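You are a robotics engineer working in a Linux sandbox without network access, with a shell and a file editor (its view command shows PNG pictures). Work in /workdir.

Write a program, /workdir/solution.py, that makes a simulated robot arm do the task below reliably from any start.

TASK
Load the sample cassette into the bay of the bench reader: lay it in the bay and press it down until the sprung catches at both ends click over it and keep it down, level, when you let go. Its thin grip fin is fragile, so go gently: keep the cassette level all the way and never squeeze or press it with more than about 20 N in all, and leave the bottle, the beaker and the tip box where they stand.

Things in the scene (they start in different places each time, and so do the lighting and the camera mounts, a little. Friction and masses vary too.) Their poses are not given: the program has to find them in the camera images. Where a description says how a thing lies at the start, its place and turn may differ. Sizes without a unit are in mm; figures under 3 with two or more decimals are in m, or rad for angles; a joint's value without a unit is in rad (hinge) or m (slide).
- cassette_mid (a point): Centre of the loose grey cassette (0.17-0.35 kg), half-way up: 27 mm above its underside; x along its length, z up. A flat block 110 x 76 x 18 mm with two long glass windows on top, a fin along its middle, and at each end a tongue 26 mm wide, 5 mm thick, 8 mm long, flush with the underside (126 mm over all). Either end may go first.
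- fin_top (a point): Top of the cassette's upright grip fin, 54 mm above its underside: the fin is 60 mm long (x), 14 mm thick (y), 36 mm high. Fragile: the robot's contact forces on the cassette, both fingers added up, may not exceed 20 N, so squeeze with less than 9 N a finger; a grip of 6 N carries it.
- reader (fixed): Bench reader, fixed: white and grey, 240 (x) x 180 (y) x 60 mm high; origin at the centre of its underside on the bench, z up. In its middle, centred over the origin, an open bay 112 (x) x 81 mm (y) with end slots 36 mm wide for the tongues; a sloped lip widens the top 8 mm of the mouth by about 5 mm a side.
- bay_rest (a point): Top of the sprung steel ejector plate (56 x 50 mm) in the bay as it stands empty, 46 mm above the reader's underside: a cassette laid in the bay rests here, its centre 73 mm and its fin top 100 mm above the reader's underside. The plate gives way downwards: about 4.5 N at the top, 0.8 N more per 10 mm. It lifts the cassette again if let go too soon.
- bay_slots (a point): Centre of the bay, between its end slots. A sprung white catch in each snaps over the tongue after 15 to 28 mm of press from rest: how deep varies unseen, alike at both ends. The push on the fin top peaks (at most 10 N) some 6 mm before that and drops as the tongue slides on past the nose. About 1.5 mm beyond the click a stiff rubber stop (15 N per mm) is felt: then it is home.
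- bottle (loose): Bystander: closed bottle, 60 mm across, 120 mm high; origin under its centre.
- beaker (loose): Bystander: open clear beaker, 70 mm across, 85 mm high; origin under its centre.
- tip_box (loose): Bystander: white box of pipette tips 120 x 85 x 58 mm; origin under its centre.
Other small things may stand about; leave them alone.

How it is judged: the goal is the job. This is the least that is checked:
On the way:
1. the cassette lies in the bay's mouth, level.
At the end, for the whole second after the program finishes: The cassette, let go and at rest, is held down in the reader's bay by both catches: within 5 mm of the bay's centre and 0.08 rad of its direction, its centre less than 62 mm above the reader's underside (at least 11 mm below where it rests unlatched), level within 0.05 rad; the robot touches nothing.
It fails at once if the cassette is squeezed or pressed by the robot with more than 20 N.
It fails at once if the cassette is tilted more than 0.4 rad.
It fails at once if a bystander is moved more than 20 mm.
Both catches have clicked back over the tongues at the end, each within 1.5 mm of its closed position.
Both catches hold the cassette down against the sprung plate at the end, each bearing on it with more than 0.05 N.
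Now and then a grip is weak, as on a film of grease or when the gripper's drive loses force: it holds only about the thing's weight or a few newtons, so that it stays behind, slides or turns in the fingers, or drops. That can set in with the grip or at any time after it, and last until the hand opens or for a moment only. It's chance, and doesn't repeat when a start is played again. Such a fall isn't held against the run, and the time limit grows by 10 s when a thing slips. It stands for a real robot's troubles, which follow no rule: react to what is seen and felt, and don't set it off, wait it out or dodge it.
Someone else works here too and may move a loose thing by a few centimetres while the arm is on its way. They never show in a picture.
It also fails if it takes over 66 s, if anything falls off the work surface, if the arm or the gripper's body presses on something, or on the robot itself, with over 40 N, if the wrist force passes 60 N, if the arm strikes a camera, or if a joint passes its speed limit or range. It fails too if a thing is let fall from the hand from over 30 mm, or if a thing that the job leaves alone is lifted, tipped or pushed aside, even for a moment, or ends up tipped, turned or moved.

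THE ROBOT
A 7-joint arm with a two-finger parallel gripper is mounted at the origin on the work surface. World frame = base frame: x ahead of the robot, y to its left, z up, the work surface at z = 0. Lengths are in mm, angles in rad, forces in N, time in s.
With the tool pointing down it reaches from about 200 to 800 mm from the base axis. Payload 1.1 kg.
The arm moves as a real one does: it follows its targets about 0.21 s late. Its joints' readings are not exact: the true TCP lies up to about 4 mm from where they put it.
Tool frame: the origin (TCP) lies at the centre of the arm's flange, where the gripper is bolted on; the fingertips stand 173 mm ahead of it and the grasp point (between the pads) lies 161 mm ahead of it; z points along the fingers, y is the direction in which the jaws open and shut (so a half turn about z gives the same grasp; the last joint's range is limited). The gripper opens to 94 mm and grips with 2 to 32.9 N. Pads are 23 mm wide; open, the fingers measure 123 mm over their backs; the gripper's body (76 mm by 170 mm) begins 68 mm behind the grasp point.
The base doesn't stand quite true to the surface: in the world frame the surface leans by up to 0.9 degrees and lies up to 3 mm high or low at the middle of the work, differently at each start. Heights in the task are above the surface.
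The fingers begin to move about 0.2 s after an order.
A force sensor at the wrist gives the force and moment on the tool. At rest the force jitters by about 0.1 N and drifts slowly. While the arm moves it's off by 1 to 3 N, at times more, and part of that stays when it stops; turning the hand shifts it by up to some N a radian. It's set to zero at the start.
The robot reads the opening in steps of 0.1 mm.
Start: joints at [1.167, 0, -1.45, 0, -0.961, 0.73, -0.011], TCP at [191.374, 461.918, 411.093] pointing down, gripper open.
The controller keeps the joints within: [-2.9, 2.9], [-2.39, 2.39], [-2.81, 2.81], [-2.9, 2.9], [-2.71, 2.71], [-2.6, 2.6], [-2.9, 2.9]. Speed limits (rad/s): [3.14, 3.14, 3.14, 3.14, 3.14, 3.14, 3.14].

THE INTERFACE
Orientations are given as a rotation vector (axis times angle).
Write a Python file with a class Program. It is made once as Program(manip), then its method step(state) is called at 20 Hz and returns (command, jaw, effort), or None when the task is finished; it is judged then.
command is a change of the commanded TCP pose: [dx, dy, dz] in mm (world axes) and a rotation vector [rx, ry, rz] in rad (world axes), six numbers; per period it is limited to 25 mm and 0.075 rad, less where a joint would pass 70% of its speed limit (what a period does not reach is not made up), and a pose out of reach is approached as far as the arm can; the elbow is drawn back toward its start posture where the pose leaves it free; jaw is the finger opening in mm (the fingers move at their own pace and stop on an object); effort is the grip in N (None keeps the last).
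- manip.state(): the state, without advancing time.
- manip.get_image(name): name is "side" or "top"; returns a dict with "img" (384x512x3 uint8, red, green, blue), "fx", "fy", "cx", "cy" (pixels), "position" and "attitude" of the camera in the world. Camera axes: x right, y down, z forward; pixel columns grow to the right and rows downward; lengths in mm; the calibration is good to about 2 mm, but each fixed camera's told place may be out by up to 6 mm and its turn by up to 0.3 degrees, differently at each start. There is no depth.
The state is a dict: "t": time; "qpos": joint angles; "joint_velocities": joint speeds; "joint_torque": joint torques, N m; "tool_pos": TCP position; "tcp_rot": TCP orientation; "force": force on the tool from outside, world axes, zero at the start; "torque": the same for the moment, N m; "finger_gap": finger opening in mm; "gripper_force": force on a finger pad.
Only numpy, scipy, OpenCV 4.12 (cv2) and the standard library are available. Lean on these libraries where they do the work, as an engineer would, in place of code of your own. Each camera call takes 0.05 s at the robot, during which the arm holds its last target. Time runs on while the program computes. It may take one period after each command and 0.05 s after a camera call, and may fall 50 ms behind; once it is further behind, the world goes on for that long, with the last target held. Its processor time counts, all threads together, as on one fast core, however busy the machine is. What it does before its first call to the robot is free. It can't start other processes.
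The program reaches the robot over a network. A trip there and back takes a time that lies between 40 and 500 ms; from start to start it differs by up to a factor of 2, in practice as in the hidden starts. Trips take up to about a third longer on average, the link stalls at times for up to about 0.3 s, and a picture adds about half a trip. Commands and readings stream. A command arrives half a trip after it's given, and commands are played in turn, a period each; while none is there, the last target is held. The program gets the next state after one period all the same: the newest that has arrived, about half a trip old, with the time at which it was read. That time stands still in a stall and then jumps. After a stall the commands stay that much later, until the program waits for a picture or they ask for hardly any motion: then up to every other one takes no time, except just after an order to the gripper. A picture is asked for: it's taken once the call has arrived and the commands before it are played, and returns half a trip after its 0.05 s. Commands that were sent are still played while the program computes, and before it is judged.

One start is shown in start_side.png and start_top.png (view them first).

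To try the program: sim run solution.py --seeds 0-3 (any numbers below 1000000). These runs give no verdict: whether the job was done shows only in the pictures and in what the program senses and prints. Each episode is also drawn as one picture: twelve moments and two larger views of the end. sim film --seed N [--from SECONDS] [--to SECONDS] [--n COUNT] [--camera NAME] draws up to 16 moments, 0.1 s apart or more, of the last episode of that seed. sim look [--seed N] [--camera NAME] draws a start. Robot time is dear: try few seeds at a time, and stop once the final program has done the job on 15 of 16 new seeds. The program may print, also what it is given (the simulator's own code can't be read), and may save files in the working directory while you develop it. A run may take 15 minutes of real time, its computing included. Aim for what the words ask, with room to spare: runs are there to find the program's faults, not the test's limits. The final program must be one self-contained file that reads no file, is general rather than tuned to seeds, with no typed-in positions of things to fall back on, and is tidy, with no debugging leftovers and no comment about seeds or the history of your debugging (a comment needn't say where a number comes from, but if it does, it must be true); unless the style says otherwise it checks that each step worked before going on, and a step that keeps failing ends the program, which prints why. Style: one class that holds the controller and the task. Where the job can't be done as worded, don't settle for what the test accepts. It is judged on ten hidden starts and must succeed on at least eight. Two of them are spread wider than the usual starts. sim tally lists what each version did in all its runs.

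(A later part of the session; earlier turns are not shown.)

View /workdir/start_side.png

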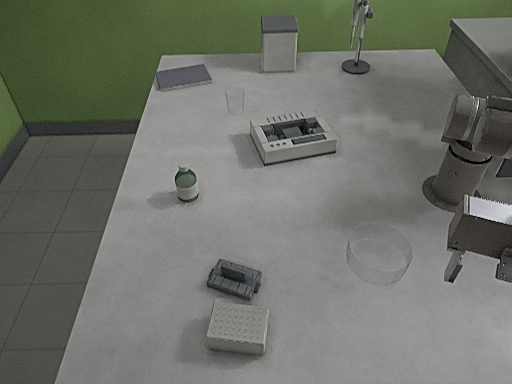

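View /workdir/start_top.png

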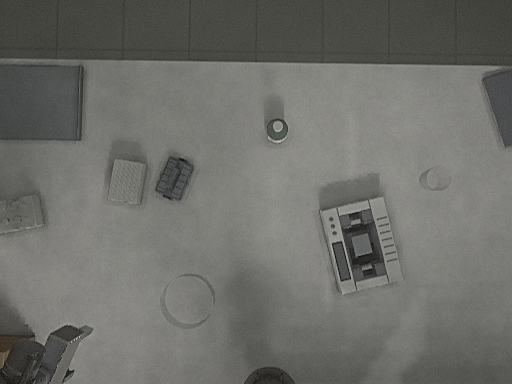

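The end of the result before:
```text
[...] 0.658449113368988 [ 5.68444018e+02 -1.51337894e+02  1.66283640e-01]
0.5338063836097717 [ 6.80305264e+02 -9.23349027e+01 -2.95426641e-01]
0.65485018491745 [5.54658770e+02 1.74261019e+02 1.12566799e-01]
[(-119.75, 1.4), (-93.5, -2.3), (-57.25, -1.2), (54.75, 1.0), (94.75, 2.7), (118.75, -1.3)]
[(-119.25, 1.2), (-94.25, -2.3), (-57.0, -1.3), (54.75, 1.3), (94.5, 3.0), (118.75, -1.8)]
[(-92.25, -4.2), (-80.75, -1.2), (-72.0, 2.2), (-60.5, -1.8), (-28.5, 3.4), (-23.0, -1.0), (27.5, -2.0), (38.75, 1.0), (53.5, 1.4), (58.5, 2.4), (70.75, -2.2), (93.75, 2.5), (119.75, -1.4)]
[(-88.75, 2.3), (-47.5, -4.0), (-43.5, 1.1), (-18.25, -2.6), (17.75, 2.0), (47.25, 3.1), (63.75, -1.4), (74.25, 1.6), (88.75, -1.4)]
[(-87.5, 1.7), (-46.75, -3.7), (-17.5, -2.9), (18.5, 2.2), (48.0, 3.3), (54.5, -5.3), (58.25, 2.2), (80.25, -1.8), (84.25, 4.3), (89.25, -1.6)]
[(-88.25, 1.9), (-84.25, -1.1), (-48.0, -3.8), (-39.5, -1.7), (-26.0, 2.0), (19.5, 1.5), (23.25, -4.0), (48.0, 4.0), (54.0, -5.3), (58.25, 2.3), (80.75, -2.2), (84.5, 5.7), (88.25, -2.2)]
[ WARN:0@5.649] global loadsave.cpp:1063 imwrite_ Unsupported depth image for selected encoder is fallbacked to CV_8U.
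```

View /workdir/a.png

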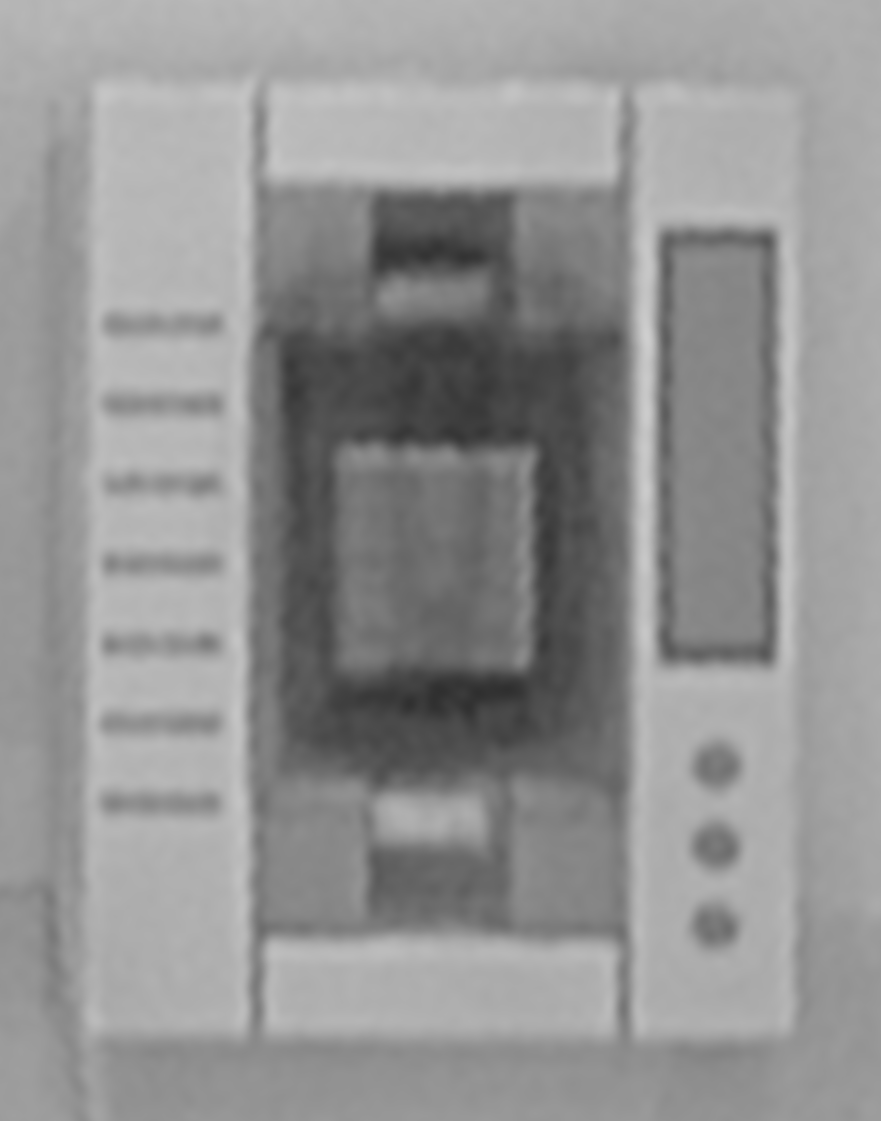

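```bash
cd /workdir; cat > vis.py <<'E'
import itertools
import cv2
import numpy as np
from scipy.optimize import least_squares, minimize
from scipy.spatial.transform import Rotation

cv2.setNumThreads(1)

# Shapes are boxes (centre, half sizes) in mm. The cassette's frame lies in the top face of its
# block, the reader's in its top face, the hand's at the grasp point with z up.
BLOCK_H, READER_H = 18.0, 60.0
CASSETTE = np.array([[[0, 0, -9], [55, 38, 9]], [[0, 0, 18], [30, 7, 18]],
                     [[59, 0, -15.5], [4, 13, 2.5]], [[-59, 0, -15.5], [4, 13, 2.5]]], float)
READER = np.array([[[0, 0, -30], [120, 90, 30]]], float)
RECESS = np.array([[[0, 0, 0], [94, 47.5, 0]]], float)  # dark field round the bay


class Program:
    # ------------------------------------------------------------------ vision
    # A pose is (x, y, z, yaw, pitch).

    @staticmethod
    def prepare(shot):
        """Add the camera's rotation, a grey image and its relative gradient to a picture."""
        grey = cv2.cvtColor(shot["img"], cv2.COLOR_RGB2GRAY).astype(np.float32)
        smooth = cv2.GaussianBlur(grey, (0, 0), 0.7)
        level = cv2.blur(grey, (25, 25)) + 5
        grad = cv2.merge([cv2.Scharr(smooth, cv2.CV_32F, 1, 0) / (32 * level),
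                          cv2.Scharr(smooth, cv2.CV_32F, 0, 1) / (32 * level)])
        return dict(shot, grey=grey, grad=grad, R=Rotation.from_rotvec(shot["attitude"]).as_matrix())

    @staticmethod
    def project(view, points):
        q = (points - view["position"]) @ view["R"]
        return q[..., :2] / q[..., 2:] * (view["fx"], view["fy"]) + (view["cx"], view["cy"])

    @staticmethod
    def axes(pose):
        return Rotation.from_euler("ZY", pose[3:5]).as_matrix()

    def on_ray(self, view, point, z):
        """The point at height z that the camera sees in line with the given one."""
        ray = point[:3] - view["position"]
        return view["position"] + ray * (z - view["position"][2]) / ray[2]

    def outline(self, view, boxes, pose, obstacles=()):
        """Visible edge points of a dark shape, and their image normals towards the brighter side."""
        rot, unit = self.axes(pose), np.eye(3)
        eye = (view["position"] - pose[:3]) @ rot
        rows = []
        for (mid, half), (a, b, c), sb, sc in itertools.product(
                boxes, ((0, 1, 2), (1, 0, 2), (2, 0, 1)), (-1, 1), (-1, 1)):
            sees_b = half[2] > 0 and sb * (eye[b] - mid[b]) > half[b]
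            sees_c = sc * (eye[c] - mid[c]) > half[c]
            if sees_b != sees_c:
                bright = sc * unit[c] if sees_b else sb * unit[b]
            elif sees_b and c == 2:
                bright = -sb * unit[b]  # top faces are better lit than sides
            else:
                continue
            corner = mid + sb * half[b] * unit[b] + sc * half[c] * unit[c]
            count = int(half[a] / 2)
            along = (np.arange(count) - (count - 1) / 2) * 3.8
            rows.append(np.hstack([corner + along[:, None] * unit[a],
                                   np.tile(np.r_[unit[a], bright], (count, 1))]))
        local, tangent, bright = np.split(np.vstack(rows), 3, axis=1)
        world = pose[:3] + local @ rot.T
        pixel = self.project(view, world)
        normal = (self.project(view, world + tangent @ rot.T) - pixel)[:, ::-1] * (1, -1)
        normal /= np.linalg.norm(normal, axis=1, keepdims=True) + 1e-9
        normal *= np.sign(np.sum(normal * (self.project(view, world + bright @ rot.T) - pixel), 1))[:, None]
        seen = np.ones(len(world), bool)
        for shape, place in ((boxes, pose), *obstacles):
            start = (world - place[:3]) @ self.axes(place)
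            ray = (view["position"] - world) @ self.axes(place) + 1e-9
            for mid, half in shape:
                t0, t1 = (mid - half - start) / ray, (mid + half - start) / ray
                enter, leave = np.minimum(t0, t1).max(1), np.maximum(t0, t1).min(1)
                seen &= leave - np.maximum(enter, 0) < 5e-4
        return local[seen], normal[seen]

    def fit(self, view, boxes, pose, free=(0, 1, 3), obstacles=()):
        """Slide a shape's outline on to the image's edges. Returns the pose and a score up to 1."""
        local, normal = self.outline(view, boxes, pose, obstacles)
        if len(local) < 20:
            return pose, 0.0
        steps = np.diag([2.0, 2.0, 2.0, 0.04, 0.04])[list(free)]

        def cost(x):
            p = pose + x @ steps
            pixel = self.project(view, p[:3] + local @ self.axes(p).T).astype(np.float32)
            grad = cv2.remap(view["grad"], pixel[None], None, cv2.INTER_CUBIC)[0]
            return -np.mean(np.tanh(np.sum(grad * normal, 1) / 0.2))

        simplex = np.vstack([np.zeros(len(free)), np.eye(len(free))])
        best = minimize(cost, simplex[0], method="Nelder-Mead",
                        options=dict(initial_simplex=simplex, xatol=0.04, fatol=1e-3))
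        return pose + best.x @ steps, -best.fun

    def search(self, view, boxes, pose, reach, turns, free=(0, 1, 3), obstacles=()):
        """Find a shape within `reach` pixels of a pose, trying the given (yaw, pitch) changes."""
        pad = 60
        centre = np.round(self.project(view, pose[:3])).astype(int)
        size = 2 * (pad + reach) + 1
        shift = np.float32([[1, 0, pad + reach - centre[0]], [0, 1, pad + reach - centre[1]]])
        grad = cv2.warpAffine(view["grad"], shift, (size, size), flags=cv2.INTER_NEAREST)
        grad /= np.sqrt(np.sum(grad ** 2, 2, keepdims=True) + 0.1 ** 2)
        windows = np.lib.stride_tricks.sliding_window_view(grad, (2 * reach + 1,) * 2, (0, 1))
        best = (-np.inf, pose)
        for turn in turns:
            p = pose + np.r_[0, 0, 0, turn]
            local, normal = self.outline(view, boxes, p, obstacles)
            if len(local) < 20:
                continue
            pixel = self.project(view, p[:3] + local @ self.axes(p).T) - centre + pad
            u, v = np.clip(np.round(pixel).astype(int), 0, 2 * pad).T
            votes = np.tensordot(normal.astype(np.float32), windows[v, u], 2) / len(local)
            _, peak, _, at = cv2.minMaxLoc(votes)
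            if peak > best[0]:
                target = self.project(view, p[:3]) + at - reach
                ray = view["R"] @ np.r_[(target - (view["cx"], view["cy"])) / (view["fx"], view["fy"]), 1]
                best = (peak, np.r_[self.on_ray(view, view["position"] + ray, p[2]), p[3:]])
        return self.fit(view, boxes, best[1], free, obstacles)

    def candidates(self, view, half, z, count):
        """Poses of the best dark rectangles of a given size on the bench, at height z."""
        cell = 5.0
        xs, ys = np.arange(100, 950, cell), np.arange(-700, 700, cell)
        grid = np.stack(np.meshgrid(xs, ys, [z], indexing="ij"), -1)[:, :, 0]
        plan = cv2.remap(view["grey"], self.project(view, grid).astype(np.float32), None,
                         cv2.INTER_LINEAR, borderMode=cv2.BORDER_REPLICATE)
        plan = np.log(plan + 5)
        n = int((np.hypot(*half) + 20) / cell)
        offsets = np.stack(np.mgrid[-n:n + 1, -n:n + 1], -1) * cell
        yaws = np.linspace(-np.pi / 2, np.pi / 2, 18, endpoint=False)
        contrast = []
        for yaw in yaws:
            local = offsets @ self.axes([0, 0, 0, yaw, 0])[:2, :2]
            depth = np.max(np.abs(local) - half, 2)
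            inside, rim = (depth < 0) & (depth > -25), (depth > 0) & (depth < 15)
            kernel = rim / rim.sum() - inside / inside.sum()
            contrast.append(cv2.filter2D(plan, -1, kernel.astype(np.float32)))
        turn, contrast = np.argmax(contrast, 0), np.max(contrast, 0)
        found = []
        for _ in range(count):
            j, i = cv2.minMaxLoc(contrast)[3]
            found.append(np.array([xs[i], ys[j], z, yaws[turn[i, j]], 0]))
            cv2.circle(contrast, (j, i), 12, 0, -1)
        return found

    def locate(self, top, side, boxes, guesses, obstacles=()):
        """The guess that both cameras bear out best: (pose from the top, from the side, score)."""
        turns = [(a, 0) for a in (-0.1, 0, 0.1)]
        results = []
        for guess in guesses:
            above, score_top = self.search(top, boxes, guess, 4, turns, obstacles=obstacles)
            beside, score_side = self.search(side, boxes, above, 9, [(0, 0)], obstacles=obstacles)
            results.append((above, beside, np.sqrt(max(score_top, 0) * max(score_side, 0))))
            print('   ',np.round(above,2),np.round(beside-above,3),round(score_top,2),round(score_side,2))
        return max(results, key=lambda r: r[2])
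E
cat > t.py <<'E'
import pickle,glob,time
from vis import *
np.set_printoptions(suppress=True,linewidth=150)
P=Program()
def draw(v,boxes,pose,obs=(),r=45,k=8):
    c=np.round(P.project(v,pose[:3])).astype(int)
    im=cv2.warpAffine(v['img'][...,::-1],np.float32([[k,0,k*(r-c[0])],[0,k,k*(r-c[1])]]),(2*r*k,2*r*k),flags=cv2.INTER_CUBIC)
    im=cv2.convertScaleAbs(im,alpha=1.3)
    l,n=P.outline(v,boxes,pose,obs)
    for p in (P.project(v,pose[:3]+l@P.axes(pose).T)-c+r)*k: cv2.circle(im,tuple(int(round(x)) for x in p),1,(0,0,255),-1)
    return cv2.resize(im,(380,380),interpolation=cv2.INTER_AREA)
if __name__=='__main__':
  out=[]
  for f in sorted(glob.glob('data/p*.pkl')):
    d=pickle.load(open(f,'rb'));t=time.time()
    top,side=P.prepare(d['top']),P.prepare(d['side'])
    print('reader');r=P.locate(top,side,RECESS,P.candidates(top,(94,47.5),60,2))
    ob=[(READER,r[0])]
    g=[g for g in P.candidates(top,(55,38),18,8) if np.any(abs((g[:3]-r[0][:3])@P.axes(r[0]))[:2]>(120,90))][:4]
    print('cass');c=P.locate(top,side,CASSETTE,g,ob)
    print(time.time()-t)
    out.append(np.vstack([draw(top,CASSETTE,c[0],r=30),draw(side,CASSETTE,c[1],ob,r=30)]))
  cv2.imwrite('a.png',np.vstack([np.hstack(out[:4]),np.hstack(out[4:8])]))
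E
python3 t.py
```

View /workdir/a.png

```text
reader
    [ 556.48 -245.17   60.     -0.34    0.  ] [-6.399  6.001  0.     0.023  0.   ] 0.93 0.84
    [ 622.62 -268.66   60.     -0.35    0.  ] [-37.772  18.124   0.      0.034   0.   ] 0.57 0.61
cass
    [541.63 131.92  18.     0.39   0.  ] [-11.121  -4.864   0.      0.016   0.   ] 0.19 0.62
    [175.05 600.41  18.    -1.36   0.  ] [ 10.51  -13.488   0.      0.      0.   ] 0.08 0.0
    [ 684.67 -307.72   18.      1.51    0.  ] [15.621 52.118  0.     0.23   0.   ] 0.13 0.13
0.40883660316467285
reader
    [530.18 254.99  60.     0.31   0.  ] [ 4.435 -7.423  0.     0.011  0.   ] 0.93 0.87
    [101.61 703.9   60.    -0.44   0.  ] [  7.224 -11.487   0.      0.      0.   ] 0.13 0.0
cass
    [111.95 705.05  18.    -0.15   0.  ] [  8.037 -11.836   0.      0.      0.   ] 0.17 0.0
    [ 646.54 -152.05   18.     -0.16    0.  ] [ 2.088  6.991  0.    -0.214  0.   ] 0.17 0.39
    [885.5  597.46  18.     0.     0.  ] [ 20.973 -15.04    0.      0.      0.   ] 0.15 0.0
    [623.65 164.95  18.     0.28   0.  ] [-4.399 -2.243  0.     0.233  0.   ] 0.06 0.12
0.4019925594329834
reader
    [517.63 279.08  60.     0.06   0.  ] [ 0.336  7.083 -0.    -0.017  0.   ] 0.92 0.9
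    [467.85 322.64  60.    -1.51   0.  ] [ 1.188  7.445  0.    -0.023  0.   ] 0.3 0.35
cass
    [673.49 327.15  18.    -1.44   0.  ] [ 2.535  0.005  0.    -0.015  0.   ] 0.08 0.04
    [ 544.54 -257.54   18.      0.08    0.  ] [-29.947  41.013   0.     -0.118   0.   ] 0.13 0.15
    [692.48 266.71  18.    -1.62   0.  ] [-10.03    6.183   0.      0.129   0.   ] 0.05 0.08
    [111.3  689.4   18.     0.24   0.  ] [  8.293 -11.149   0.      0.      0.   ] 0.06 0.0
0.40006351470947266
reader
    [ 562.31 -114.54   60.     -0.29    0.  ] [ 2.441 12.047  0.     0.006  0.   ] 0.92 0.86
    [536.12 -59.14  60.     1.2    0.  ] [ 6.093 17.957  0.     0.006  0.   ] 0.31 0.41
cass
    [448.96 134.28  18.    -0.49   0.  ] [ 2.446  3.348 -0.     0.027  0.   ] 0.21 0.51
    [ 778.11 -684.95   18.      1.31    0.  ] [ 39.571 -34.563   0.      0.161   0.   ] 0.02 0.13
0.3241419792175293
reader
    [460.   105.84  60.    -0.16   0.  ] [0.854 0.654 0.    0.013 0.   ] 0.94 0.88
    [532.52  94.81  60.    -0.14   0.  ] [-20.435   4.466   0.      0.004   0.   ] 0.53 0.46
cass
    [ 99.25 707.24  18.    -0.27   0.  ] [  7.995 -11.264   0.      0.      0.   ] 0.08 0.0
    [138.17 592.84  18.    -0.36   0.  ] [  9.677 -14.54    0.      0.      0.   ] 0.11 0.0
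    [546.03 697.32  18.    -0.01   0.  ] [ 14.372 -11.722   0.      0.      0.   ] 0.11 0.0
    [796.05 605.16  18.    -0.01   0.  ] [ 19.861 -14.483   0.      0.      0.   ] 0.11 0.0
0.3820228576660156
reader
    [428.92 176.6   60.    -0.19   0.  ] [2.617 2.32  0.    0.002 0.   ] 0.93 0.87
    [389.84 231.4   60.     1.41   0.  ] [ 4.155  4.797  0.    -0.022  0.   ] 0.29 0.32
cass
    [ 553.07 -161.     18.      0.31    0.  ] [-1.372  5.443  0.    -0.013  0.   ] 0.28 0.49
    [103.31 702.84  18.     0.08   0.  ] [  8.298 -11.818   0.      0.      0.   ] 0.07 0.0
    [184.94 590.2   18.    -1.66   0.  ] [  5.401 -15.745   0.     -0.019   0.   ] 0.12 0.0
    [799.92   9.48  18.     0.13   0.  ] [  7.207 -11.561  -0.      0.089   0.   ] 0.12 0.12
0.402144193649292
reader
    [680.68 -91.84  60.    -0.3    0.  ] [4.915 4.929 0.    0.024 0.   ] 0.91 0.86
    [ 794.79 -127.1    60.     -0.3     0.  ] [-43.511  22.033   0.      0.031   0.   ] 0.39 0.42
cass
    [501.98 101.12  18.    -0.87   0.  ] [ 2.229 -3.258  0.     0.001  0.   ] 0.21 0.5
    [ 98.72 699.78  18.    -0.2    0.  ] [  8.162 -12.071   0.      0.      0.   ] 0.1 0.0
    [ 784.23 -705.05   18.      0.29    0.  ] [ 18.484 -12.804   0.      0.035   0.   ] 0.11 0.23
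0.34580326080322266
reader
    [ 526.25 -189.8    60.     -0.08    0.  ] [0.258 2.096 0.    0.013 0.   ] 0.85 0.85
    [ 481.79 -140.2    60.     -1.64    0.  ] [ 0.229 22.185  0.     0.053  0.   ] 0.33 0.25
cass
    [544.26 188.02  18.     0.05   0.  ] [ -7.905 -12.508   0.     -0.016   0.   ] 0.13 0.47
    [ 509.62 -101.49   18.     -0.14    0.  ] [ 17.688 -37.591   0.      0.      0.   ] 0.06 0.0
    [142.38 587.49  18.    -1.08   0.  ] [ 10.22  -14.203   0.      0.      0.   ] 0.09 0.0
    [ 792.9  -701.71   18.      0.31    0.  ] [-1.925  6.418  0.     0.018  0.   ] 0.16 0.18
0.3819420337677002
```

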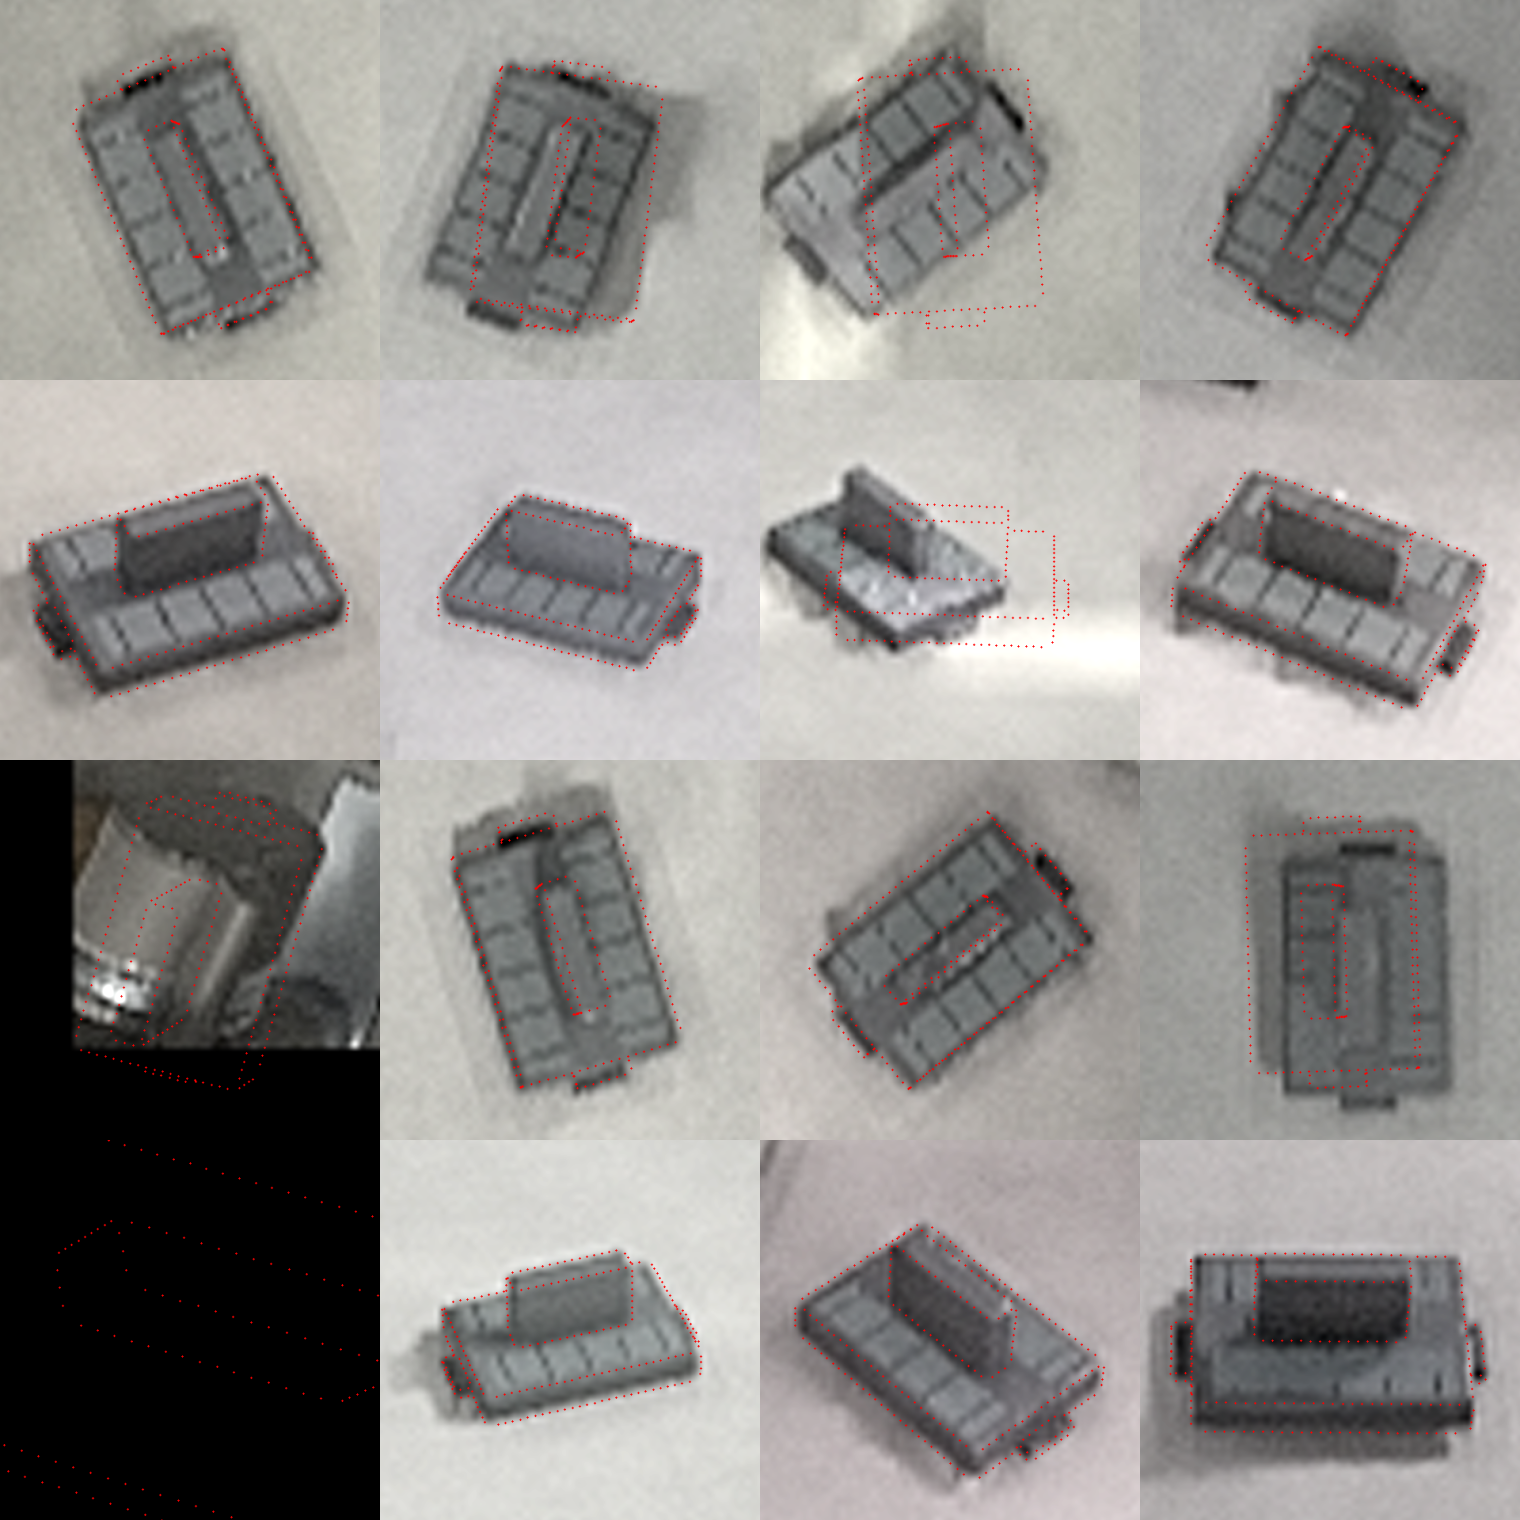

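```bash
cd /workdir; python3 - <<'E'
s=open('vis.py').read()
a=s.index('    def candidates');b=s.index('    def locate')
s=s[:a]+'''    def candidates(self, view, half, z, count, taken=None):
        """Poses of the best dark rectangles of a given size within reach, at height z."""
        cell = 4.0
        xs, ys = np.arange(80, 900, cell), np.arange(-700, 700, cell)
        grid = np.stack(np.meshgrid(xs, ys, [z], indexing="ij"), -1)[:, :, 0]
        plan = cv2.remap(cv2.GaussianBlur(view["grey"], (0, 0), 1.0),
                         self.project(view, grid).astype(np.float32), None,
                         cv2.INTER_LINEAR, borderMode=cv2.BORDER_REPLICATE)
        gx, gy = np.gradient(np.log(plan + 5))
        norm = np.sqrt(gx ** 2 + gy ** 2 + 0.1 ** 2)
        # Summed over a rectangle, the divergence is the outward gradient along its rim.
        divergence = np.gradient(gx / norm, axis=0) + np.gradient(gy / norm, axis=1)
        n = int(np.hypot(*half) / cell) + 1
        offsets = np.stack(np.mgrid[-n:n + 1, -n:n + 1], -1) * cell
        yaws = np.linspace(-np.pi / 2, np.pi / 2, 24, endpoint=False)
        rims = []
        for yaw in yaws:
            depth = np.max(np.abs(offsets @ self.axes([0, 0, 0, yaw, 0])[:2, :2]) - half, 2)
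            rims.append(cv2.filter2D(divergence, -1, np.clip(0.5 - depth / cell, 0, 1).astype(np.float32)))
        turn, rim = np.argmax(rims, 0), np.max(rims, 0)
        radius = np.hypot(grid[..., 0], grid[..., 1])
        rim[(radius < 200) | (radius > 830)] = 0
        if taken is not None:
            rim[np.all(np.abs((grid - taken[:3]) @ self.axes(taken))[..., :2] < READER[0, 1, :2], 2)] = 0
        found = []
        for _ in range(count):
            j, i = cv2.minMaxLoc(rim)[3]
            found.append(np.array([xs[i], ys[j], z, yaws[turn[i, j]], 0]))
            cv2.circle(rim, (j, i), 5, 0, -1)
        return found

'''+s[b:]
s=s.replace("elif sees_b and c == 2:","elif sees_b and c == 2 and abs(eye[b]) > 0.4 * eye[2]:")
open('vis.py','w').write(s)
s=open('t.py').read()
import re
s=re.sub(r"g=\[g for.*","g=P.candidates(top,(55,38),18,4,r[0])",s)
open('t.py','w').write(s)
E
python3 t.py
```

View /workdir/a.png

```text
reader
    [ 556.47 -245.16   60.     -0.34    0.  ] [-6.397  6.064  0.     0.022  0.   ] 0.93 0.84
    [ 517.12 -231.06   60.     -0.34    0.  ] [32.917 -7.965  0.     0.015  0.   ] 0.72 0.84
cass
    [ 96.82 697.15  18.    -0.63   0.  ] [  8.4   -10.827   0.      0.      0.   ] 0.08 0.0
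    [540.87 129.85  18.     0.4    0.  ] [-10.279  -2.763   0.      0.008   0.   ] 0.31 0.62
    [110.47 660.88  18.     0.57   0.  ] [  8.948 -11.785   0.      0.      0.   ] 0.05 0.0
    [541.05 129.8   18.     0.4    0.  ] [-10.468  -2.65    0.      0.004   0.   ] 0.31 0.62
0.46298980712890625
reader
    [530.27 255.02  60.     0.31   0.  ] [ 4.4   -7.464  0.     0.012  0.   ] 0.93 0.87
    [494.59 243.76  60.     0.3    0.  ] [12.515 -5.378  0.     0.01   0.   ] 0.69 0.61
cass
    [ 645.51 -142.95   18.     -0.39    0.  ] [ 2.835 -1.941  0.     0.018  0.   ] 0.35 0.4
    [498.1  122.53  18.     0.31   0.  ] [-0.15  -3.139  0.     0.115  0.   ] 0.14 0.17
    [623.84 163.89  18.     0.29   0.  ] [ 0.6    2.249  0.    -0.023  0.   ] 0.13 0.17
    [ 643.64 -155.57   18.     -0.36    0.  ] [ 4.873 10.679  0.    -0.003  0.   ] 0.28 0.4
0.3949763774871826
reader
    [517.54 279.11  60.     0.06   0.  ] [ 0.444  7.102  0.    -0.017  0.   ] 0.92 0.9
    [552.49 281.23  60.     0.06   0.  ] [-0.853  6.391  0.    -0.012  0.   ] 0.75 0.68
cass
    [678.25 327.88  18.    -1.51   0.  ] [  0.665 -37.33    0.     -0.003   0.   ] 0.12 0.17
    [ 555.69 -235.91   18.     -1.02    0.  ] [-9.652  3.442  0.     0.111  0.   ] 0.29 0.58
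    [679.95 263.    18.    -1.59   0.  ] [ 1.6   10.311  0.     0.122  0.   ] 0.12 0.08
    [ 76.2  665.14  18.    -0.32   0.  ] [  8.026 -11.806   0.      0.      0.   ] 0.08 0.0
0.40178537368774414
reader
    [ 562.36 -114.56   60.     -0.29    0.  ] [ 2.43  11.982  0.     0.004  0.   ] 0.92 0.86
    [ 595.81 -124.55   60.     -0.29    0.  ] [-31.001  22.093   0.      0.006   0.   ] 0.73 0.86
cass
    [127.66 665.75  18.     1.35   0.  ] [  9.784 -12.399   0.      0.      0.   ] 0.12 0.0
    [449.89 132.22  18.    -0.48   0.  ] [1.848 5.011 0.    0.003 0.   ] 0.3 0.62
    [ 711.68 -182.76   18.      1.31    0.  ] [-15.933  37.805   0.      0.01    0.   ] 0.08 0.09
    [558.62 -40.41  18.    -0.05   0.  ] [-36.849   6.265  -0.     -0.238   0.   ] 0.24 0.51
0.39047932624816895
reader
    [460.01 105.86  60.    -0.16   0.  ] [0.804 0.639 0.    0.012 0.   ] 0.94 0.88
    [493.72 100.54  60.    -0.15   0.  ] [1.538 1.109 0.    0.008 0.   ] 0.73 0.64
cass
    [ 610.64 -281.52   18.     -0.87    0.  ] [ 2.631  7.006  0.    -0.024  0.   ] 0.4 0.57
    [139.58 595.65  18.    -0.12   0.  ] [  9.67  -14.455   0.      0.      0.   ] 0.2 0.0
    [ 610.55 -281.4    18.     -0.87    0.  ] [ 2.619  6.96   0.    -0.023  0.   ] 0.4 0.57
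    [ 620.93 -294.19   18.     -0.85    0.  ] [-7.724 19.743  0.    -0.038  0.   ] 0.27 0.57
0.38852477073669434
reader
    [429.   176.6   60.    -0.19   0.  ] [2.504 2.354 0.    0.001 0.   ] 0.93 0.87
    [462.92 170.05  60.    -0.19   0.  ] [ 2.108  2.547 -0.     0.005  0.   ] 0.71 0.64
cass
    [ 552.12 -158.92   18.      0.31    0.  ] [ 0.26   3.549 -0.     0.002  0.   ] 0.4 0.57
    [ 552.12 -159.02   18.      0.31    0.  ] [ 0.275  3.701  0.    -0.001  0.   ] 0.4 0.57
    [ 578.34 -151.55   18.      0.31    0.  ] [-25.952  -3.771   0.      0.003   0.   ] 0.3 0.57
    [115.57 675.09  18.     1.12   0.  ] [  8.728 -12.57    0.      0.      0.   ] 0.13 0.0
0.3369255065917969
reader
    [680.7  -91.83  60.    -0.3    0.  ] [4.81  5.017 0.    0.024 0.   ] 0.91 0.86
    [ 714.13 -102.09   60.     -0.3     0.  ] [-28.64   15.027   0.      0.023   0.   ] 0.72 0.86
cass
    [501.86  99.08  18.    -0.86   0.  ] [ 2.308 -1.19   0.    -0.005  0.   ] 0.35 0.5
    [ 71.92 702.63  18.    -0.93   0.  ] [  7.791 -12.006   0.      0.      0.   ] 0.08 0.0
    [ 98.57 708.42  18.    -1.46   0.  ] [  8.081 -11.841   0.      0.      0.   ] 0.05 0.0
    [529.61  83.45  18.     0.33   0.  ] [8.004 5.606 0.    0.043 0.   ] 0.14 0.15
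0.3796393871307373
reader
    [ 526.15 -189.76   60.     -0.08    0.  ] [0.377 2.221 0.    0.012 0.   ] 0.85 0.85
    [ 488.17 -186.65   60.     -0.07    0.  ] [ 0.7    1.907  0.    -0.009  0.   ] 0.68 0.63
cass
    [535.63 173.48  18.     0.03   0.  ] [ 0.774  1.922  0.    -0.002  0.   ] 0.24 0.57
    [496.78 -89.36  18.    -0.11   0.  ] [-25.977 -37.958  -0.      0.04    0.   ] 0.24 0.61
    [560.25 176.59  18.     1.27   0.  ] [-12.234 -20.152   0.     -0.195   0.   ] 0.14 0.2
    [502.34 171.74  18.     0.04   0.  ] [12.642  3.011  0.     0.012  0.   ] 0.17 0.31
0.4558525085449219
```

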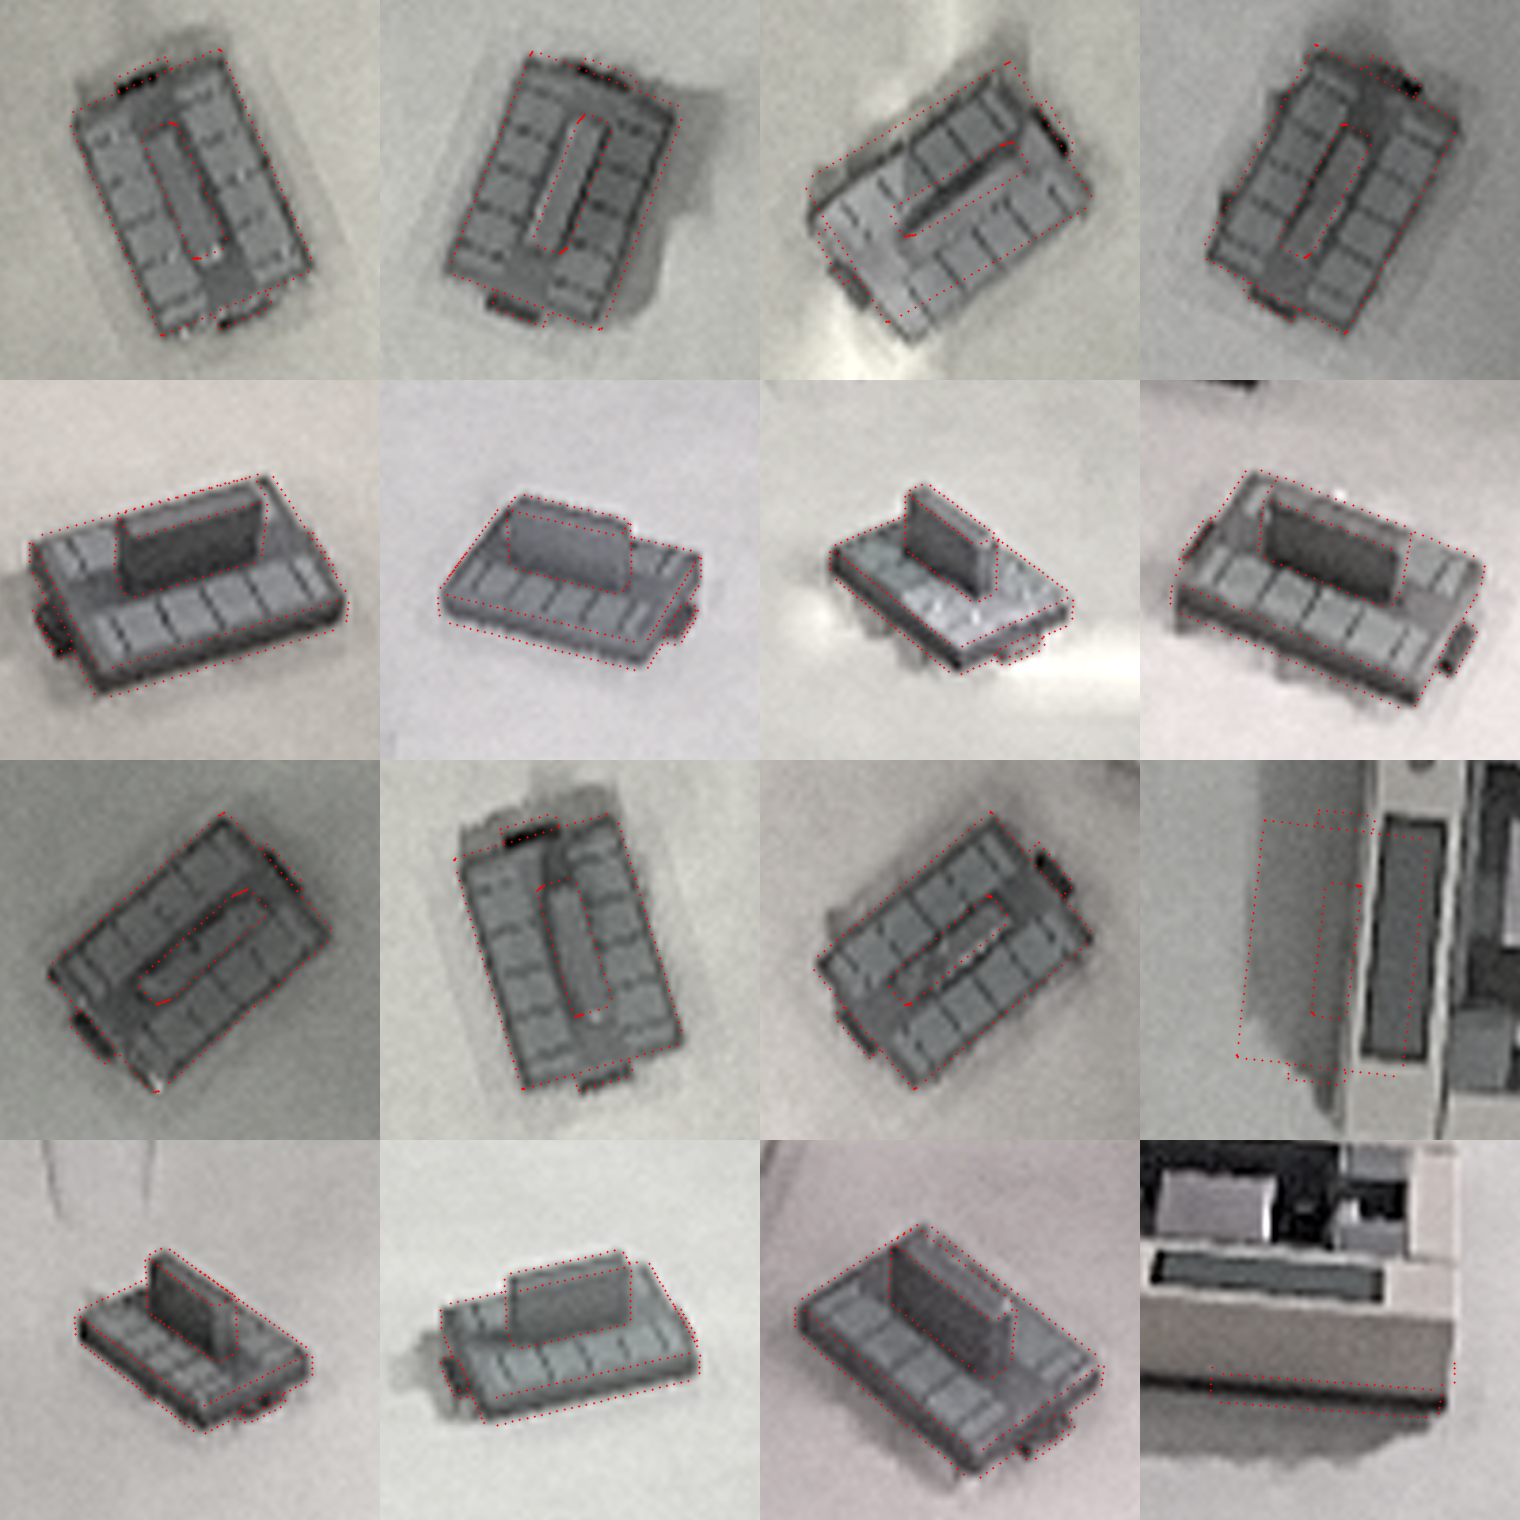

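```bash
cd /workdir; python3 - <<'E'
s=open('vis.py').read()
s=s[:s.index('    def locate')]
s=s.replace('''        return local[seen], normal[seen]
''','''            if shape is boxes:
                unhindered = seen.sum()
        # The weight makes scores a mean, marked down when much of the outline is hidden.
        return local[seen], normal[seen] / max(seen.sum(), 0.6 * unhindered)
''')
s=s.replace('''            return -np.mean(np.tanh(np.sum(grad * normal, 1) / 0.2))''','''            return -weight * np.sum(np.tanh(np.sum(grad * normal, 1) / 0.2))''')
s=s.replace("normal[seen] / max(seen.sum(), 0.6 * unhindered)","normal[seen], 1 / max(seen.sum(), 0.6 * unhindered)")
s=s.replace("local, normal = self.outline","local, normal, weight = self.outline").replace("windows[v, u], 2) / len(local)","windows[v, u], 2) * weight")
s=s.replace("RECESS =","SLAB = CASSETTE[[0, 2, 3]]  # without the fin, which hardly shows from above\nRECESS =")
open('vis.py','w').write(s)
E
cat > task.py <<'E'
    def find_reader(self, top, side):
        fits = [self.search(top, RECESS, guess, 4, [(0, 0)])
                for guess in self.candidates(top, RECESS[0, 1, :2], READER_H, 2)]
        above, score_top = max(fits, key=lambda f: f[1])
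        beside, score_side = self.search(side, RECESS, above, 10, [(0, 0)])
        self.note("reader", above, beside - above, score_top, score_side)
        return (above, beside) if min(score_top, score_side) > 0.55 else None

    def find_cassette(self, top, side):
        obstacles = [(READER, self.reader[1])]
        disparity = np.r_[(self.reader[1] - self.reader[0])[:3], 0, 0]
        best, found = 0.27, None
        for guess in self.candidates(top, CASSETTE[0, 1, :2], BLOCK_H, 5, self.reader[0]):
            beside, score_side = self.search(side, CASSETTE, guess + disparity, 10,
                                             [(-0.13, 0), (0, 0), (0.13, 0)], obstacles=obstacles)
            if score_side < 0.25:
                continue
            above, score_top = self.search(top, SLAB, beside - disparity, 4, [(0, 0)])
            self.note("cassette", above, beside - above, score_top, score_side)
            score = np.sqrt(score_side * max(score_top, 0))
            if score > best:
                best, found = score, (above, beside)
        return found

    def note(self, *a):
        print(round(self.state["t"], 2), *[np.round(x, 3) if not isinstance(x, str) else x for x in a])

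    def solve(self, gripped=None, carried=None):
        """Least squares for the errors of cameras, bench and arm, from all that has been seen."""
        spread = dict(top=[3.5] * 3 + [0.002] * 3, side=[3.5] * 3 + [0.002] * 3, bench=[2, 0.007, 0.007],
                      arm=[1.8] * 3, drift=[1.2] * 3, bay=[100] * 2, cassette=[100] * 2, along=[100],
                      slip=[1.0, 0.5])
        cuts = np.cumsum([len(s) for s in spread.values()])[:-1]
        sigma = np.concatenate(list(spread.values()))

        def model(x):
            p = dict(zip(spread, np.split(x * sigma, cuts)))

            def on_bench(xy, height):
                return np.r_[xy, height + p["bench"] @ np.r_[1, xy - (500, 0)]]

            def miss(name, point, seen):
                view, error = self.views[name], p[name]
                point = point + error[:3] + np.cross(error[3:], point - view["position"])
                return (self.project(view, point) - self.project(view, seen[:3])) / 0.3

            bay = on_bench(self.reader[0][:2] + p["bay"], READER_H)
            cassette = on_bench(self.cassette[0][:2] + p["cassette"], BLOCK_H)
            misses = [x, miss("top", bay, self.reader[0]), miss("side", bay, self.reader[1]),
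                      0.7 * miss("top", cassette, self.cassette[0]), miss("side", cassette, self.cassette[1])]
            out = dict(bay=bay - p["arm"], cassette=cassette - p["arm"], p=p)
            if gripped:
                hand, seen = gripped
                point = on_bench((hand[:3] + p["arm"] + p["along"] * self.axes(hand)[:, 0])[:2], BLOCK_H)
                misses.append(miss("side", point, seen))
                out["offset"] = np.array([p["along"][0], 0, point[2] - hand[2] - p["arm"][2]])
            if carried:
                hand, seen = carried
                out["offset"] += (p["slip"][0], 0, p["slip"][1])
                misses.append(miss("side", hand[:3] + p["arm"] + p["drift"] + self.axes(hand) @ out["offset"], seen))
                out["bay"] -= p["drift"]
            return np.concatenate(misses), out

        best = least_squares(lambda x: model(x)[0], np.zeros(len(sigma)), max_nfev=4)
        return dict(model(best.x)[1], misfit=2 * best.cost)

    # ------------------------------------------------------------------ control

    def __init__(self, manip):
        self.manip = manip
        self.state = None
        self.jaw, self.effort = 94.0, 6.0
        self.task = self.run()

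    def step(self, state):
        self.state = state
        delta = next(self.task, None)
        if delta is None:
            return None
        self.target += delta
        return np.r_[delta[:3], 0, 0, delta[3]], self.jaw, self.effort

    def hand(self):
        """Measured pose of the grasp point."""
        rot = Rotation.from_rotvec(self.state["tcp_rot"]).as_matrix()
        yaw = np.arctan2(rot[1, 0], rot[0, 0]) % (2 * np.pi)
        return np.r_[self.state["tool_pos"] + 161 * rot[:, 2], yaw, 0]

    def hand_shape(self):
        y = self.state["finger_gap"] / 2 + 7
        return np.array([[[0, y, 28], [14, 9, 42]], [[0, -y, 28], [14, 9, 42]],
                         [[0, 0, 113], [41, 88, 48]], [[0, 0, 230], [50, 50, 70]]]), self.hand()

    def hold(self, seconds):
        for _ in range(round(seconds / DT)):
            yield np.zeros(4)

    def move(self, goal, speed=300.0, accel=700.0):
        change = np.asarray(goal) - self.target
        length = max(np.linalg.norm(change[:3]), 250 * abs(change[3]))
        count = int(max(np.pi / 2 * length / speed, np.pi * np.sqrt(length / 2 / accel)) / DT) + 1
        for share in -np.diff(np.cos(np.linspace(0, np.pi, count + 1))) / 2:
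            yield share * change

    def look(self, name="side"):
        view = self.prepare(self.manip.get_image(name))
        self.state = self.manip.state()
        return view

    @staticmethod
    def nearest(yaw, reference):
        return reference + (yaw - reference + np.pi / 2) % np.pi - np.pi / 2

    def spot(self, guess, reach, turns, free=(0, 1, 3)):
        yield from self.hold(0.4)
        view = self.look()
        obs = [(READER, self.reader[1]), self.hand_shape()]
        pose, score = self.search(view, CASSETTE, guess, reach, turns, free, obs)
        self.note("spot", pose, pose - guess, score, self.hand()[:4] - self.target)
        self.shots.append((self.state["t"], view["img"], pose, obs))
        return pose, score

    def run(self):
        self.target = self.hand()[:4]
        self.views = dict(top=self.look("top"), side=self.look("side"))
        self.reader = self.find_reader(**self.views)
        self.cassette = self.find_cassette(**self.views)
        est = self.solve()
        self.note("est", est["bay"], est["cassette"], est["misfit"])
        seen = self.cassette[1]
        shift = est["cassette"] - seen[:3]
        c = est["cassette"]
        yaw = self.nearest(seen[3], np.arctan2(c[1], c[0]) + np.pi)
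        self.jaw = 60
        yield from self.move([c[0], c[1], 150, yaw], 450, 900)
        seen, score = yield from self.spot(seen, 25, [(a, 0) for a in np.arange(-3, 4) * 0.13])
        c = seen[:3] + shift
        yaw = self.nearest(seen[3], yaw)
        yield from self.move([c[0], c[1], 150, yaw])
        yield from self.move([c[0], c[1], c[2] + 24, yaw], 200)
        seen, score = yield from self.spot(seen, 8, [(0, 0)])
        self.jaw = 0
        yield from self.hold(1.5)
        seen, score = yield from self.spot(seen, 5, [(0, 0)])
        gripped = self.hand(), seen
        est = self.solve(gripped)
        self.note("est", est["bay"], est["offset"], est["misfit"], self.state["finger_gap"], self.state["gripper_force"])
        yield from self.move(self.target + [0, 0, 15, 0], 100)
        yield from self.hold(1.0)
        yield from self.move(self.target + [0, 0, 120, 0], 200)
        yaw = self.nearest(self.reader[0][3], yaw)
        goal = est["bay"] - self.axes([0, 0, 0, yaw, 0]) @ est["offset"]
        yield from self.move([goal[0], goal[1], self.target[2], yaw], 250, 500)
        for h in (70, 15):
            yield from self.move([goal[0], goal[1], goal[2] + 18 + h, yaw], 150)
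            guess = np.r_[self.reader[1][:3] + (0, 0, 18 + h), yaw, 0]
            seen, score = yield from self.spot(guess, 6, [(0, 0)], (0, 1, 4))
            e2 = self.solve(gripped, (self.hand(), seen))
            self.note("est", e2["bay"], e2["offset"], e2["misfit"], e2["p"]["bench"])
        est = e2
        goal = est["bay"] - self.axes([0, 0, 0, yaw, 0]) @ est["offset"]
        yield from self.move([goal[0], goal[1], goal[2] + 18 + 8, yaw], 100)
        yield from self.hold(1.0)
        self.note("insert", self.hand(), goal, self.state["force"])
        f0 = self.state["force"]
        while self.target[2] > goal[2] + 18 - 14 - 4 and np.linalg.norm(self.state["force"] - f0) < 7:
            yield np.array([0, 0, -0.4, 0])
        yield from self.hold(1.0)
        guess = np.r_[self.reader[1][:3] + (0, 0, 4), yaw, 0]
        yield from self.spot(guess, 4, [(0, 0)], (0, 1, 4))
        self.jaw = 30
        yield from self.hold(1.0)
        bay = est["bay"]
        yield from self.move(self.target + [0, 0, 45, 0], 150)
        self.jaw = 0
        yield from self.move([bay[0], bay[1], self.target[2], yaw], 100)
        yield from self.hold(0.7)
        yield from self.move([bay[0], bay[1], bay[2] + 40 + 12 + 8, yaw], 100)
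        yield from self.hold(1.0)
        self.note("press", self.hand(), self.state["force"])
        f0 = self.state["force"]
        while self.target[2] > bay[2] + 52 - 40 and self.state["force"][2] - f0[2] < 11:
            yield np.array([0, 0, -0.1, 0])
        yield from self.move(self.target + [0, 0, 3, 0], 100)
        yield from self.move(self.target + [0, 0, 60, 0], 50)
        guess = np.r_[self.reader[1][:3] + (0, 0, -16), yaw, 0]
        yield from self.spot(guess, 4, [(0, 0)], (0, 1, 4))
E
cat > devtail.py <<'E'

import pickle, time as _time
_Base = Program
class Program(_Base):
    def __init__(self, m):
        np.set_printoptions(suppress=True, linewidth=170)
        self.shots, self.rows = [], []
        super().__init__(m)
    def step(self, st):
        try:
            out = super().step(st)
        except Exception:
            self.dump(); raise
        self.rows.append(np.r_[self.state["t"], self.hand()[:4], self.target, self.state["force"], self.state["torque"], self.state["finger_gap"], self.state["gripper_force"]])
        if out is None or (len(self.rows) % 100 == 0): self.dump()
        return out
    def dump(self):
        v = {k: {a: b for a, b in x.items() if a not in ("grad", "grey")} for k, x in self.views.items()}
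        if not hasattr(self, "fn"):
            self.fn = "logs/%d.pkl" % int(v["top"]["position"][0] * 1000); print(self.fn)
        pickle.dump(dict(rows=np.array(self.rows), shots=self.shots, views=v), open(self.fn, "wb"))
E
mkdir -p logs; sed -i 's/^cv2.setNumThreads(1)/cv2.setNumThreads(1)\n\nDT = 0.05/' vis.py; cat vis.py task.py devtail.py > dev.py; sim run dev.py --seeds 0-1; python3 -c "import matplotlib"
```

```text
seed 0: ran (46.95 s, 0.46 s of it while the program computed)
  peaks (forces smoothed over 0.04 s; joint_speed as a share of its limit): {'wrist_N': 14.76, 'joint_speed': 0.28}
  printed:
    0.43 reader [ 556.55  -245.156   60.      -0.343    0.   ] [-6.594  6.055  0.     0.023  0.   ] 0.93 0.838
    0.43 cassette [539.059 129.318  18.      0.409   0.   ] [-8.481 -2.207  0.     0.001  0.   ] 0.485 0.621
    0.43 cassette [539.144 129.331  18.      0.41    0.   ] [-8.551 -2.178  0.    -0.002  0.   ] 0.485 0.621
    0.43 est [ 552.866 -246.394   57.808] [534.136 126.993  19.106] 5.471
    3.31 spot [530.578 127.111  18.      0.41    0.   ] [ 0. -0.  0.  0.  0.] 0.617 [-0.244  0.634  1.089  0.001]
    4.92 spot [530.562 126.127  18.      0.413   0.   ] [-0.015 -0.985  0.     0.003  0.   ] 0.584 [ 0.462  0.443  1.341 -0.   ]
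    logs/508438.pkl
    7.08 spot [529.52  128.159  18.      0.391   0.   ] [-1.043  2.033  0.    -0.022  0.   ] 0.579 [0.29  0.331 0.836 0.   ]
    7.08 est [ 553.135 -247.134   57.842] [  1.507   0.    -24.932] 5.52 13.992 5.992
    12.69 spot [ 553.997 -242.714  148.       2.799    0.004] [ 4.04  -3.614  0.     0.     0.004] 0.517 [0.734 0.205 1.841 0.   ]
    12.69 est [ 551.73  -246.914   57.933] [  0.088   0.    -24.874] 8.451 [ 0.007 -0.     0.009]
    14.02 spot [ 555.214 -224.927   93.       2.799    0.167] [ 5.257 14.173  0.     0.     0.167] 0.308 [0.36  0.317 1.212 0.   ]
    14.02 est [ 543.277 -252.308   60.039] [  8.206   0.    -26.902] 25.644 [-0.989 -0.001  0.003]
    15.27 insert [ 551.353 -254.74   113.836    2.799    0.   ] [ 551.005 -255.066   86.941] [ 3.999 -5.317 -2.336]
    19.13 spot [ 548.549 -263.753   64.       2.799    0.041] [ -1.408 -24.652   0.      0.      0.041] 0.466 [0.74  0.348 4.625 0.   ]
    23.08 press [ 543.378 -252.133  120.892    2.798    0.   ] [ 3.86  -5.153  0.079]
    45.58 spot [ 560.367 -257.077   44.       2.799   -0.018] [ 10.411 -17.977   0.      0.     -0.018] 0.236 [ 0.024  0.132  0.663 -0.   ]
seed 1: ran (30.43 s, 0.49 s of it while the program computed)
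  peaks (forces smoothed over 0.04 s; joint_speed as a share of its limit): {'wrist_N': 17.41, 'joint_speed': 0.31}
  printed:
    0.39 reader [530.259 255.035  60.      0.312   0.   ] [ 4.446 -7.469  0.     0.012  0.   ] 0.928 0.869
    0.39 cassette [ 646.115 -140.885   18.      -0.389    0.   ] [ 2.52  -3.983  0.     0.025  0.   ] 0.549 0.407
    0.39 cassette [ 646.247 -140.929   18.      -0.389    0.   ] [ 2.179 -4.018  0.     0.029  0.   ] 0.549 0.407
    0.39 cassette [ 646.189 -140.8     18.      -0.389    0.   ] [ 2.128 -4.271  0.     0.016  0.   ] 0.549 0.495
    0.39 est [533.03  251.097  61.508] [ 647.41  -143.688   17.693] 3.392
    4.12 spot [ 648.701 -144.93    18.      -0.373    0.   ] [0.384 0.141 0.    0.001 0.   ] 0.48 [-0.217  0.717  1.117  0.   ]
    5.78 spot [ 647.986 -147.001   18.      -0.371    0.   ] [-0.715 -2.071  0.     0.001  0.   ] 0.362 [ 0.585  0.195  1.452 -0.001]
    logs/507204.pkl
    7.92 spot [ 650.011 -140.161   18.      -0.334    0.   ] [2.025 6.84  0.    0.037 0.   ] 0.34 [ 0.056  0.275  0.785 -0.   ]
    7.92 est [531.902 247.774  61.085] [  0.27    0.    -25.239] 4.549 14.098 5.984
    13.66 spot [537.825 232.587 148.      3.453  -0.022] [  3.119 -14.979   0.      0.     -0.022] 0.165 [ 0.431  0.386  1.636 -0.   ]
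    13.66 est [521.269 255.162  58.759] [  8.577   0.    -24.539] 28.896 [ 0.027 -0.001  0.002]
    15.02 spot [535.986 262.969  93.      3.453   0.015] [ 1.28  15.403  0.     0.     0.015] 0.329 [ 0.369  0.461  1.238 -0.   ]
    15.02 est [542.369 239.573  63.318] [-11.942   0.    -26.077] 27.97 [-0.011 -0.002  0.007]
    16.32 insert [531.339 236.338 116.22    3.453   0.   ] [531.003 235.909  89.396] [-2.752 -0.235 -2.91 ]
    20.12 spot [541.525 240.043  64.      3.453   0.009] [ 6.82  -7.524  0.     0.     0.009] 0.15 [ 1.598  1.197  3.7   -0.   ]
    24.12 press [542.941 239.984 124.625   3.453   0.   ] [-3.066 -0.14   4.513]
    29.07 spot [534.32  233.859  44.      3.453   0.028] [ -0.385 -13.707   0.      0.      0.028] 0.11 [ 0.206  0.223  0.719 -0.   ]
seed 0 drawn, picture: /workdir/pics/film_10_0.png
seed 1 drawn, picture: /workdir/pics/film_10_1.png
2 run
Traceback (most recent call last):
  File "<string>", line 1, in <module>
    import matplotlib
ModuleNotFoundError: No module named 'matplotlib'
```

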